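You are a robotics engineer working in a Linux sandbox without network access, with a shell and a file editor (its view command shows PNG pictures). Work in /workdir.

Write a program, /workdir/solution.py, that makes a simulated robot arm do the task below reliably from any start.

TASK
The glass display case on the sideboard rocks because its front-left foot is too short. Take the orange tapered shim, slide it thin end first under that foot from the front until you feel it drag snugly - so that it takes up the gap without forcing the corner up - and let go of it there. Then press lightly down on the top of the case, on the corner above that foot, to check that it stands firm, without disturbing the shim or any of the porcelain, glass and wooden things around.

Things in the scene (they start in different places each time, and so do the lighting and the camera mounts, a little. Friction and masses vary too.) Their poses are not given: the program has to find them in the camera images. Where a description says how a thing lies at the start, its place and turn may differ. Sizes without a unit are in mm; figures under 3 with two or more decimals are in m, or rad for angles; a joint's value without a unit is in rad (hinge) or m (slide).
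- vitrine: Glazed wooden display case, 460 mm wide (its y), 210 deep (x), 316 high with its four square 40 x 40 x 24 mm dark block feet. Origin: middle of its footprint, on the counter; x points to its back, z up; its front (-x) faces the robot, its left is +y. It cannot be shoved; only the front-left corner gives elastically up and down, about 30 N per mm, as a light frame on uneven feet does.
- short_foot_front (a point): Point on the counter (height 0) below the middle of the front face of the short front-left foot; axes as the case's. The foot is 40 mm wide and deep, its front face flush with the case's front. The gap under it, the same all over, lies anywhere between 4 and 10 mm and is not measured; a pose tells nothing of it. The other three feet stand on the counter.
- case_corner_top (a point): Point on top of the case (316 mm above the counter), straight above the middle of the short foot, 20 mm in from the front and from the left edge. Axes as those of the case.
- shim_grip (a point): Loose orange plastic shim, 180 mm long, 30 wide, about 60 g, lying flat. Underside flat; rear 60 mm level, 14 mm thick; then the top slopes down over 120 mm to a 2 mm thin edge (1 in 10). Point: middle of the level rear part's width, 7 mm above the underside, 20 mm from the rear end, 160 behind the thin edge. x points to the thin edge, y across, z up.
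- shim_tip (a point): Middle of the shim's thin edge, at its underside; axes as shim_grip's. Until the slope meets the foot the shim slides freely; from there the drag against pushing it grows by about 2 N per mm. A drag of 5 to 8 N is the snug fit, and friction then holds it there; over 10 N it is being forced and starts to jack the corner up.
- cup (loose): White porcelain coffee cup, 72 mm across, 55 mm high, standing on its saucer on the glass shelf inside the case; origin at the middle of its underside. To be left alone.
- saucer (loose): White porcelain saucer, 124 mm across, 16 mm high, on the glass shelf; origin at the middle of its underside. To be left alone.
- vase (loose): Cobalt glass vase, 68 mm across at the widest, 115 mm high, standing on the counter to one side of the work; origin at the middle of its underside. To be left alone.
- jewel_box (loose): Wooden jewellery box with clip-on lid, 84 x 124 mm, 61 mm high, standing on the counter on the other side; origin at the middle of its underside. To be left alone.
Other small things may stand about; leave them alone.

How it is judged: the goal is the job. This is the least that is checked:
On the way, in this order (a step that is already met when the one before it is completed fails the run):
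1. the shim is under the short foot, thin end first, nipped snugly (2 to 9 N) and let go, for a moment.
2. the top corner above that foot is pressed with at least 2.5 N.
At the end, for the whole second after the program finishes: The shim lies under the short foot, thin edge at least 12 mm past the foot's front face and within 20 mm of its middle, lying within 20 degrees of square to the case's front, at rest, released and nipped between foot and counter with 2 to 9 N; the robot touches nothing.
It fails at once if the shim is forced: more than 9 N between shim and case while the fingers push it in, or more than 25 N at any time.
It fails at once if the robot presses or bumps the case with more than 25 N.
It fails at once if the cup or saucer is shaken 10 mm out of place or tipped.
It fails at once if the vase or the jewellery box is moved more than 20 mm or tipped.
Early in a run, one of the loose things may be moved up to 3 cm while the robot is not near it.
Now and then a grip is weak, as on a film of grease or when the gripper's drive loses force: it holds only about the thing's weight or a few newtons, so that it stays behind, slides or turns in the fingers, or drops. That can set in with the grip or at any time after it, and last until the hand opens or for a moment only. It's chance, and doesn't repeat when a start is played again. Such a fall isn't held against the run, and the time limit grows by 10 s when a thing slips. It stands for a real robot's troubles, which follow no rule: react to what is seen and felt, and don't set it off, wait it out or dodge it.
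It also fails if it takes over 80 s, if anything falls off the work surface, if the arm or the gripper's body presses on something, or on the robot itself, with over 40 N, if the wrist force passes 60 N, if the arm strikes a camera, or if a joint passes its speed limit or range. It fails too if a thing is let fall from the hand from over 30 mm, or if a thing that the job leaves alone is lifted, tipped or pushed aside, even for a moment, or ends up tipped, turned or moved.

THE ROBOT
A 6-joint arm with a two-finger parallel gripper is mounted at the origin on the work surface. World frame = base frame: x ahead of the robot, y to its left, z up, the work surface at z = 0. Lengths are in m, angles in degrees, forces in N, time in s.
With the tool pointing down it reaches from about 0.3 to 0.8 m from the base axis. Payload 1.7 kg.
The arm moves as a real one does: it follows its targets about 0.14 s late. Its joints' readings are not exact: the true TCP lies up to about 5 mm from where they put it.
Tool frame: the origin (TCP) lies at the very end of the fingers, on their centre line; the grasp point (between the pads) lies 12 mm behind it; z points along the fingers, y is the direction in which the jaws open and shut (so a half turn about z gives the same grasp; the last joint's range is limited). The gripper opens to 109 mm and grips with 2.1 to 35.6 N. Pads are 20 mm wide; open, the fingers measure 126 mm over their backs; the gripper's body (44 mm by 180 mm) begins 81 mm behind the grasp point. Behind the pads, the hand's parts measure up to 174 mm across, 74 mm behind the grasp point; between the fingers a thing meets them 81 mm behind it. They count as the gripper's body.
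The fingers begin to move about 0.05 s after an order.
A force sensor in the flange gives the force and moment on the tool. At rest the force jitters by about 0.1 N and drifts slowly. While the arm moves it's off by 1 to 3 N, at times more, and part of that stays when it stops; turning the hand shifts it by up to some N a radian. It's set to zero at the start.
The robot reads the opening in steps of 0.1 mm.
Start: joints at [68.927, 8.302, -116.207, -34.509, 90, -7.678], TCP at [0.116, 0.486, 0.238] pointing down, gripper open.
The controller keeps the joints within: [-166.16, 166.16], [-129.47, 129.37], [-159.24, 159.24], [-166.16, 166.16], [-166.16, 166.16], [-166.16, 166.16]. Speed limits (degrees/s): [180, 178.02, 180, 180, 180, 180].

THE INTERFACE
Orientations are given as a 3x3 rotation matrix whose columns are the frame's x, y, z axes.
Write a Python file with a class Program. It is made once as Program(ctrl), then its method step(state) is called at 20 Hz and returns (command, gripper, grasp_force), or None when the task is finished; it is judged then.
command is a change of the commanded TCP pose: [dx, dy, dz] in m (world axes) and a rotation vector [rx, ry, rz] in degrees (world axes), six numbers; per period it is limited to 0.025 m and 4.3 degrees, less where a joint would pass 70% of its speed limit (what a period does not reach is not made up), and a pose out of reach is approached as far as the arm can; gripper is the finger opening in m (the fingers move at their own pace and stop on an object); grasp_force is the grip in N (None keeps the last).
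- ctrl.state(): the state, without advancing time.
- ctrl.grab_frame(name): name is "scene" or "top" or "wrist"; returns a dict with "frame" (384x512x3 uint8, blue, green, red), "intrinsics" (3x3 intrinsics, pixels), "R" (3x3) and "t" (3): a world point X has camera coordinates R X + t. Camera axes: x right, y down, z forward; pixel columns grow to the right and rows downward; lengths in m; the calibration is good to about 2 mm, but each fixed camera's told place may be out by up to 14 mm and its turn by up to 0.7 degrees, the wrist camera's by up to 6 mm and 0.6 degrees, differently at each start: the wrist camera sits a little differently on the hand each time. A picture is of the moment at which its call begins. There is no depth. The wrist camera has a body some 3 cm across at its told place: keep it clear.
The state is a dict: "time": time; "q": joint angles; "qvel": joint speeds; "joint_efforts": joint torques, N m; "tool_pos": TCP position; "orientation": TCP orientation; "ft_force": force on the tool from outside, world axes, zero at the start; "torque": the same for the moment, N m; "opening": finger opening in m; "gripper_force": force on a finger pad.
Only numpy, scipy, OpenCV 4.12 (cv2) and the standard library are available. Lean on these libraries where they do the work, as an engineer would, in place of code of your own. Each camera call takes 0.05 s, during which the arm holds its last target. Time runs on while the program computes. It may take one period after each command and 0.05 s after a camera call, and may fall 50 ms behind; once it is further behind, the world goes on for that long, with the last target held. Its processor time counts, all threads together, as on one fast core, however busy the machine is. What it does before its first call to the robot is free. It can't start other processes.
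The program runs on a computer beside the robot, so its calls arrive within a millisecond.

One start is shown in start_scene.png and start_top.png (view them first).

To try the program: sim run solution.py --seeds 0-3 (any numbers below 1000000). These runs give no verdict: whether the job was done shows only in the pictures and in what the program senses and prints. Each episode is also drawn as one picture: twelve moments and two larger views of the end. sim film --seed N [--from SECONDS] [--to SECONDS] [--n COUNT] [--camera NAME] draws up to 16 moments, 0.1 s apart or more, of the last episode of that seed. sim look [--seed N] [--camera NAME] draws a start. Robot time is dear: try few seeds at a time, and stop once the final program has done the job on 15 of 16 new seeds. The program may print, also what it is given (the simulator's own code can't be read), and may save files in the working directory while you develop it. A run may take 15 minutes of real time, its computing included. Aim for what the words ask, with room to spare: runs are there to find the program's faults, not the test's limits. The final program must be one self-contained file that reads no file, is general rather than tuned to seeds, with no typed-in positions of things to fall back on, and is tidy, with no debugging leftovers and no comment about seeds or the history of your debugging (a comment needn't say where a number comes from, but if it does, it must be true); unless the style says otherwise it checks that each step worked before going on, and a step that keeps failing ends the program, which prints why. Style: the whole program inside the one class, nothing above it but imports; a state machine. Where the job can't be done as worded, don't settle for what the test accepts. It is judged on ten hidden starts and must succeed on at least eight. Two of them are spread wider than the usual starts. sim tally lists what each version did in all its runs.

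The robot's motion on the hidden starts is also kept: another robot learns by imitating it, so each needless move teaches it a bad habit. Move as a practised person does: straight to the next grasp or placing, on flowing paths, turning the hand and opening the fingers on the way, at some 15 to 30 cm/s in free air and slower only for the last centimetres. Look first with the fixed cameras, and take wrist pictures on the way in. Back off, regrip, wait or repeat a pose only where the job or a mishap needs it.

View /workdir/start_scene.png

View /workdir/start_top.png

```bash
cd /workdir; ls -la; sim --help; sim run --help; sim look --help; sim film --help; python3 -c "import cv2,scipy,numpy;print(cv2.__version__,scipy.__version__,numpy.__version__)"; nproc
```

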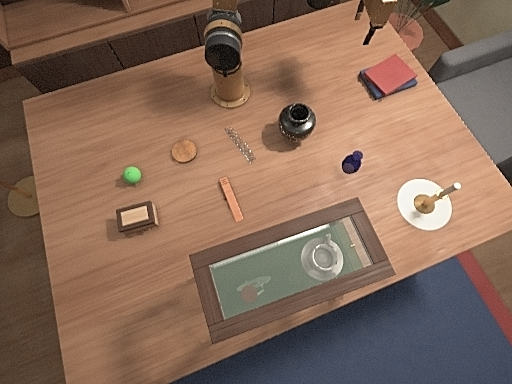

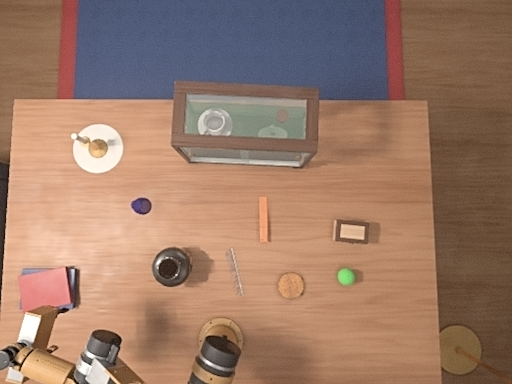

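```text
total 588
drwxr-xr-x  3 agent agent   4096 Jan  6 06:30 .
drwxr-xr-x 23 root  root    4096 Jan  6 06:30 ..
drwxr-xr-x  2 agent agent   4096 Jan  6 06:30 pics
-rw-r--r--  1 agent agent 311430 Jan  1  1970 start_scene.png
-rw-r--r--  1 agent agent 271216 Jan  1  1970 start_top.png
usage: sim [-h] {run,look,film,tally} ...

positional arguments:
  {run,look,film,tally}

options:
  -h, --help            show this help message and exit
usage: sim run [-h] [--seeds SEEDS] [--film] program

positional arguments:
  program

options:
  -h, --help     show this help message and exit
  --seeds SEEDS
  --film
usage: sim look [-h] [--seed SEED] [--camera CAMERA]

options:
  -h, --help       show this help message and exit
  --seed SEED
  --camera CAMERA
usage: sim film [-h] [--seed SEED] [--from START] [--to STOP] [--n N]
                [--camera CAMERA]

options:
  -h, --help       show this help message and exit
  --seed SEED
  --from START
  --to STOP
  --n N
  --camera CAMERA
4.12.0 1.16.1 2.3.5
4
```

```bash
cd /workdir; for s in 0 1 2; do sim look --seed $s; done; sim look --seed 0 --camera wrist; ls pics
```

```text
picture: /workdir/pics/look_1.png
picture: /workdir/pics/look_2.png
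picture: /workdir/pics/look_3.png
picture: /workdir/pics/look_4.png
look_1.png
look_2.png
look_3.png
look_4.png
```

View /workdir/pics/look_1.png

View /workdir/pics/look_2.png

View /workdir/pics/look_4.png

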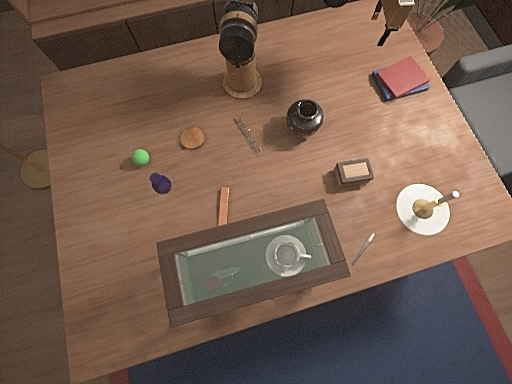

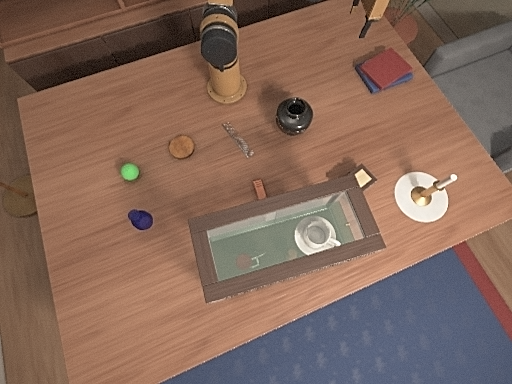

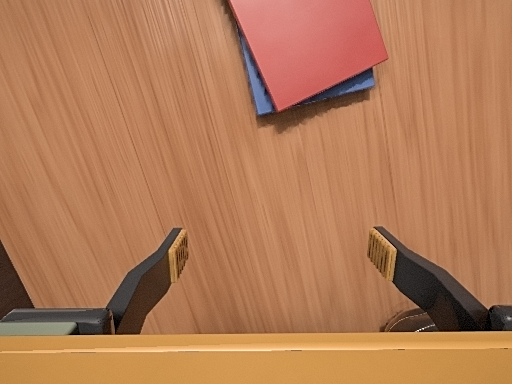

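```bash
cd /workdir; mkdir -p data; cat > cap.py <<'E'
import numpy as np, pickle, os, glob
class Program:
    def __init__(s, ctrl):
        s.c=ctrl
    def step(s, st):
        d={n:s.c.grab_frame(n) for n in ('scene','top','wrist')}
        d['state']=st
        k=len(glob.glob('/workdir/data/start_*.pkl'))
        pickle.dump(d,open('/workdir/data/start_%02d_%d.pkl'%(k,os.getpid()),'wb'))
        np.set_printoptions(precision=4,suppress=True)
        for n in ('scene','top','wrist'):
            f=d[n]; R=np.array(f['R']); print(n,-R.T@np.array(f['t']),R.ravel(),np.array(f['intrinsics']).ravel())
        print(st)
        return None
E
sim run cap.py --seeds 0-7; ls data
```

```text
seed 0: ran (1.45 s)
  peaks (forces smoothed over 0.04 s; joint_speed as a share of its limit): {'wrist_N': 0.08, 'joint_speed': 0.0}
  printed:
    scene [ 0.8217 -0.1936  1.0696] [ 0.2965  0.955   0.0069  0.9104 -0.2805 -0.3041 -0.2885  0.0965 -0.9526] [287.0177   0.     256.3215   0.     287.0177 193.8338   0.       0.
       1.    ]
    top [ 0.4568 -0.1163  1.3419] [-0.013  -0.9999  0.0013 -0.9944  0.0128 -0.105   0.1049 -0.0027 -0.9945] [341.8178   0.     253.9183   0.     341.8178 192.8967   0.       0.
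       1.    ]
    wrist [0.122  0.5592 0.4005] [ 0.9726 -0.2326  0.0005 -0.2248 -0.9395  0.2584 -0.0596 -0.2514 -0.966 ] [287.5476   0.     256.3599   0.     287.5476 189.6168   0.       0.
       1.    ]
    {'time': 0.0, 'q': array([  68.9263,    8.342 , -116.2574,  -34.4878,   90.0001,   -7.6789]), 'qvel': array([ 0.0927, -0.0552, -0.2047, -0.0505, -0.159 , -0.0119]), 'joint_efforts': array([  0.0125, -24.2692,  17.2283,  -3.1869,   0.0001,   0.006 ]), 'tool_pos': array([0.1157, 0.486 , 0.2377]), 'orientation': array([[ 0.2317,  0.9728, -0.0007],
           [ 0.9728, -0.2317, -0.0018],
           [-0.0019, -0.0003, -1.    ]]), 'ft_force': array([0., 0., 0.]), 'torque': array([-0.0001, -0.0008,  0.0005]), 'gripper_force': 0.0, 'opening': 0.10875}
seed 1: ran (1.45 s)
  peaks (forces smoothed over 0.04 s; joint_speed as a share of its limit): {'wrist_N': 0.08, 'joint_speed': 0.0}
  printed:
    scene [ 0.828  -0.2127  1.0235] [ 0.3864  0.9223  0.0087  0.874  -0.3632 -0.3228 -0.2945  0.1323 -0.9464] [287.0177   0.     256.3215   0.     287.0177 193.8338   0.       0.
       1.    ]
    top [ 0.4294 -0.1027  1.3566] [-0.0198 -0.9998 -0.0084 -0.9932  0.0206 -0.1148  0.1149  0.006  -0.9934] [341.8178   0.     253.9183   0.     341.8178 192.8967   0.       0.
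       1.    ]
    wrist [0.122  0.5592 0.4005] [ 0.9726 -0.2326  0.0005 -0.2248 -0.9395  0.2584 -0.0596 -0.2514 -0.966 ] [287.5476   0.     256.3599   0.     287.5476 189.6168   0.       0.
       1.    ]
    {'time': 0.0, 'q': array([  68.9269,    8.3426, -116.2582,  -34.4884,   90.0003,   -7.6773]), 'qvel': array([-0.0381,  0.037 , -0.1768,  0.0204,  0.205 ,  0.1531]), 'joint_efforts': array([  0.0157, -24.2891,  17.2358,  -3.1847,   0.0169,   0.0141]), 'tool_pos': array([0.1157, 0.486 , 0.2377]), 'orientation': array([[ 0.2317,  0.9728, -0.0007],
           [ 0.9728, -0.2317, -0.0018],
           [-0.0019, -0.0003, -1.    ]]), 'ft_force': array([0., 0., 0.]), 'torque': array([0.0097, 0.0065, 0.0036]), 'gripper_force': 0.0, 'opening': 0.10875}
seed 2: ran (1.45 s)
  peaks (forces smoothed over 0.04 s; joint_speed as a share of its limit): {'wrist_N': 0.08, 'joint_speed': 0.0}
  printed:
    scene [ 0.8385 -0.181   1.0474] [ 0.2476  0.9689  0.0022  0.9236 -0.2353 -0.3026 -0.2927  0.0769 -0.9531] [287.0177   0.     256.3215   0.     287.0177 193.8338   0.       0.
       1.    ]
    top [ 0.4478 -0.0896  1.3708] [ 0.0132 -0.9996  0.0241 -0.9934 -0.0159 -0.1134  0.1137 -0.0224 -0.9933] [341.8178   0.     253.9183   0.     341.8178 192.8967   0.       0.
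       1.    ]
    wrist [0.122  0.5592 0.4005] [ 0.9726 -0.2326  0.0005 -0.2248 -0.9395  0.2584 -0.0596 -0.2514 -0.966 ] [287.5476   0.     256.3599   0.     287.5476 189.6168   0.       0.
       1.    ]
    {'time': 0.0, 'q': array([  68.9277,    8.3426, -116.2578,  -34.4879,   89.9996,   -7.6769]), 'qvel': array([-0.0616, -0.0811,  0.105 ,  0.0965,  0.1133, -0.151 ]), 'joint_efforts': array([  0.0125, -24.3025,  17.2277,  -3.1872,   0.0015,  -0.011 ]), 'tool_pos': array([0.1156, 0.486 , 0.2377]), 'orientation': array([[ 0.2317,  0.9728, -0.0007],
           [ 0.9728, -0.2317, -0.0018],
           [-0.0019, -0.0003, -1.    ]]), 'ft_force': array([0., 0., 0.]), 'torque': array([-0.0001,  0.0014,  0.0011]), 'gripper_force': 0.0, 'opening': 0.10875}
seed 3: ran (1.45 s)
  peaks (forces smoothed over 0.04 s; joint_speed as a share of its limit): {'wrist_N': 0.08, 'joint_speed': 0.0}
  printed:
    scene [ 0.8403 -0.1947  1.0493] [ 0.2956  0.9553 -0.0046  0.91   -0.2831 -0.303  -0.2908  0.0854 -0.953 ] [287.0177   0.     256.3215   0.     287.0177 193.8338   0.       0.
       1.    ]
    top [ 0.4599 -0.1059  1.3701] [ 0.0237 -0.9997 -0.0037 -0.9965 -0.0233 -0.0803  0.0802  0.0056 -0.9968] [341.8178   0.     253.9183   0.     341.8178 192.8967   0.       0.
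       1.    ]
    wrist [0.122  0.5592 0.4005] [ 0.9726 -0.2326  0.0005 -0.2248 -0.9395  0.2584 -0.0596 -0.2514 -0.966 ] [287.5476   0.     256.3599   0.     287.5476 189.6168   0.       0.
       1.    ]
    {'time': 0.0, 'q': array([  68.9272,    8.3425, -116.2584,  -34.4879,   90.0011,   -7.6777]), 'qvel': array([-0.0928,  0.0981,  0.0054,  0.1341, -0.0386, -0.1066]), 'joint_efforts': array([ -0.0002, -24.3249,  17.2243,  -3.1702,   0.0086,  -0.0022]), 'tool_pos': array([0.1156, 0.486 , 0.2377]), 'orientation': array([[ 0.2317,  0.9728, -0.0007],
           [ 0.9728, -0.2317, -0.0018],
           [-0.002 , -0.0003, -1.    ]]), 'ft_force': array([0., 0., 0.]), 'torque': array([-0.0076,  0.0012,  0.0058]), 'gripper_force': 0.0, 'opening': 0.10875}
seed 4: ran (1.45 s)
  peaks (forces smoothed over 0.04 s; joint_speed as a share of its limit): {'wrist_N': 0.08, 'joint_speed': 0.0}
  printed:
    scene [ 0.837  -0.172   1.0558] [ 0.2895  0.9572 -0.0048  0.9015 -0.2743 -0.3349 -0.3218  0.0926 -0.9422] [287.0177   0.     256.3215   0.     287.0177 193.8338   0.       0.
       1.    ]
    top [ 0.4321 -0.117   1.3565] [ 0.0067 -0.9999 -0.0156 -0.9931 -0.0048 -0.1173  0.1172  0.0163 -0.993 ] [341.8178   0.     253.9183   0.     341.8178 192.8967   0.       0.
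       1.    ]
    wrist [0.122  0.5592 0.4005] [ 0.9726 -0.2326  0.0005 -0.2248 -0.9395  0.2584 -0.0596 -0.2514 -0.966 ] [287.5476   0.     256.3599   0.     287.5476 189.6168   0.       0.
       1.    ]
    {'time': 0.0, 'q': array([  68.9271,    8.3426, -116.258 ,  -34.4874,   90.0004,   -7.6777]), 'qvel': array([-0.0225,  0.0484, -0.0691, -0.0562, -0.0886,  0.0331]), 'joint_efforts': array([  0.0099, -24.3142,  17.2242,  -3.1812,  -0.0121,  -0.0083]), 'tool_pos': array([0.1157, 0.486 , 0.2377]), 'orientation': array([[ 0.2317,  0.9728, -0.0007],
           [ 0.9728, -0.2317, -0.0018],
           [-0.002 , -0.0003, -1.    ]]), 'ft_force': array([0., 0., 0.]), 'torque': array([ 0.0014, -0.0025,  0.0118]), 'gripper_force': 0.0, 'opening': 0.10875}
seed 5: ran (1.45 s)
  peaks (forces smoothed over 0.04 s; joint_speed as a share of its limit): {'wrist_N': 0.08, 'joint_speed': 0.0}
  printed:
    scene [ 0.8319 -0.2008  1.0521] [ 0.3219  0.9468  0.0008  0.9045 -0.3073 -0.2958 -0.2798  0.0959 -0.9552] [287.0177   0.     256.3215   0.     287.0177 193.8338   0.       0.
       1.    ]
    top [ 0.4435 -0.0935  1.3465] [-0.0215 -0.9996  0.017  -0.9945  0.0197 -0.1024  0.102  -0.0192 -0.9946] [341.8178   0.     253.9183   0.     341.8178 192.8967   0.       0.
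       1.    ]
    wrist [0.122  0.5592 0.4005] [ 0.9726 -0.2326  0.0005 -0.2248 -0.9395  0.2584 -0.0596 -0.2514 -0.966 ] [287.5476   0.     256.3599   0.     287.5476 189.6168   0.       0.
       1.    ]
    {'time': 0.0, 'q': array([  68.9272,    8.3419, -116.2581,  -34.4888,   90.0005,   -7.6785]), 'qvel': array([ 0.0495,  0.2032, -0.1075, -0.1406,  0.057 , -0.0149]), 'joint_efforts': array([  0.0114, -24.342 ,  17.209 ,  -3.1742,  -0.0162,   0.007 ]), 'tool_pos': array([0.1157, 0.486 , 0.2377]), 'orientation': array([[ 0.2317,  0.9728, -0.0007],
           [ 0.9728, -0.2317, -0.0018],
           [-0.0019, -0.0003, -1.    ]]), 'ft_force': array([0., 0., 0.]), 'torque': array([-0.0114, -0.004 , -0.001 ]), 'gripper_force': 0.0, 'opening': 0.10875}
seed 6: ran (1.45 s)
  peaks (forces smoothed over 0.04 s; joint_speed as a share of its limit): {'wrist_N': 0.08, 'joint_speed': 0.0}
  printed:
    scene [ 0.8253 -0.1927  1.061 ] [ 0.3505  0.9366  0.0041  0.8928 -0.3328 -0.3035 -0.2829  0.11   -0.9528] [287.0177   0.     256.3215   0.     287.0177 193.8338   0.       0.
       1.    ]
    top [ 0.4671 -0.1175  1.3546] [ 0.0158 -0.9999  0.007  -0.9956 -0.0164 -0.0922  0.0923 -0.0055 -0.9957] [341.8178   0.     253.9183   0.     341.8178 192.8967   0.       0.
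       1.    ]
    wrist [0.122  0.5592 0.4005] [ 0.9726 -0.2326  0.0005 -0.2248 -0.9395  0.2584 -0.0596 -0.2514 -0.966 ] [287.5476   0.     256.3599   0.     287.5476 189.6168   0.       0.
       1.    ]
    {'time': 0.0, 'q': array([  68.9263,    8.3418, -116.2582,  -34.4882,   89.9994,   -7.677 ]), 'qvel': array([-0.1041,  0.1667, -0.0014, -0.0711, -0.0619,  0.0472]), 'joint_efforts': array([  0.0052, -24.3158,  17.2267,  -3.167 ,   0.016 ,   0.0068]), 'tool_pos': array([0.1157, 0.486 , 0.2377]), 'orientation': array([[ 0.2317,  0.9728, -0.0007],
           [ 0.9728, -0.2317, -0.0018],
           [-0.0019, -0.0003, -1.    ]]), 'ft_force': array([0., 0., 0.]), 'torque': array([ 0.0014, -0.0076,  0.0053]), 'gripper_force': 0.0, 'opening': 0.10875}
seed 7: ran (1.45 s)
  peaks (forces smoothed over 0.04 s; joint_speed as a share of its limit): {'wrist_N': 0.08, 'joint_speed': 0.0}
  printed:
    scene [ 0.8139 -0.2042  1.0255] [ 0.3588  0.9334 -0.0072  0.8893 -0.3441 -0.3011 -0.2836  0.1016 -0.9536] [287.0177   0.     256.3215   0.     287.0177 193.8338   0.       0.
       1.    ]
    top [ 0.4242 -0.1164  1.3427] [ 0.0334 -0.9994 -0.0129 -0.9916 -0.0316 -0.1252  0.1247  0.017  -0.9921] [341.8178   0.     253.9183   0.     341.8178 192.8967   0.       0.
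       1.    ]
    wrist [0.122  0.5592 0.4005] [ 0.9726 -0.2326  0.0005 -0.2248 -0.9395  0.2584 -0.0596 -0.2514 -0.966 ] [287.5476   0.     256.3599   0.     287.5476 189.6168   0.       0.
       1.    ]
    {'time': 0.0, 'q': array([  68.9265,    8.3426, -116.2583,  -34.4891,   90.0004,   -7.6783]), 'qvel': array([-0.0773,  0.0108, -0.0053,  0.0453,  0.1556, -0.1213]), 'joint_efforts': array([  0.0095, -24.2987,  17.2144,  -3.1525,  -0.0101,  -0.0211]), 'tool_pos': array([0.1157, 0.486 , 0.2377]), 'orientation': array([[ 0.2317,  0.9728, -0.0007],
           [ 0.9728, -0.2317, -0.0018],
           [-0.0019, -0.0003, -1.    ]]), 'ft_force': array([0., 0., 0.]), 'torque': array([ 0.009 , -0.0031, -0.0083]), 'gripper_force': 0.0, 'opening': 0.10875}
8 run
start_00_1100.pkl
start_01_1097.pkl
start_02_1102.pkl
start_03_1099.pkl
start_04_1381.pkl
start_05_1393.pkl
start_06_1464.pkl
start_07_1510.pkl
```

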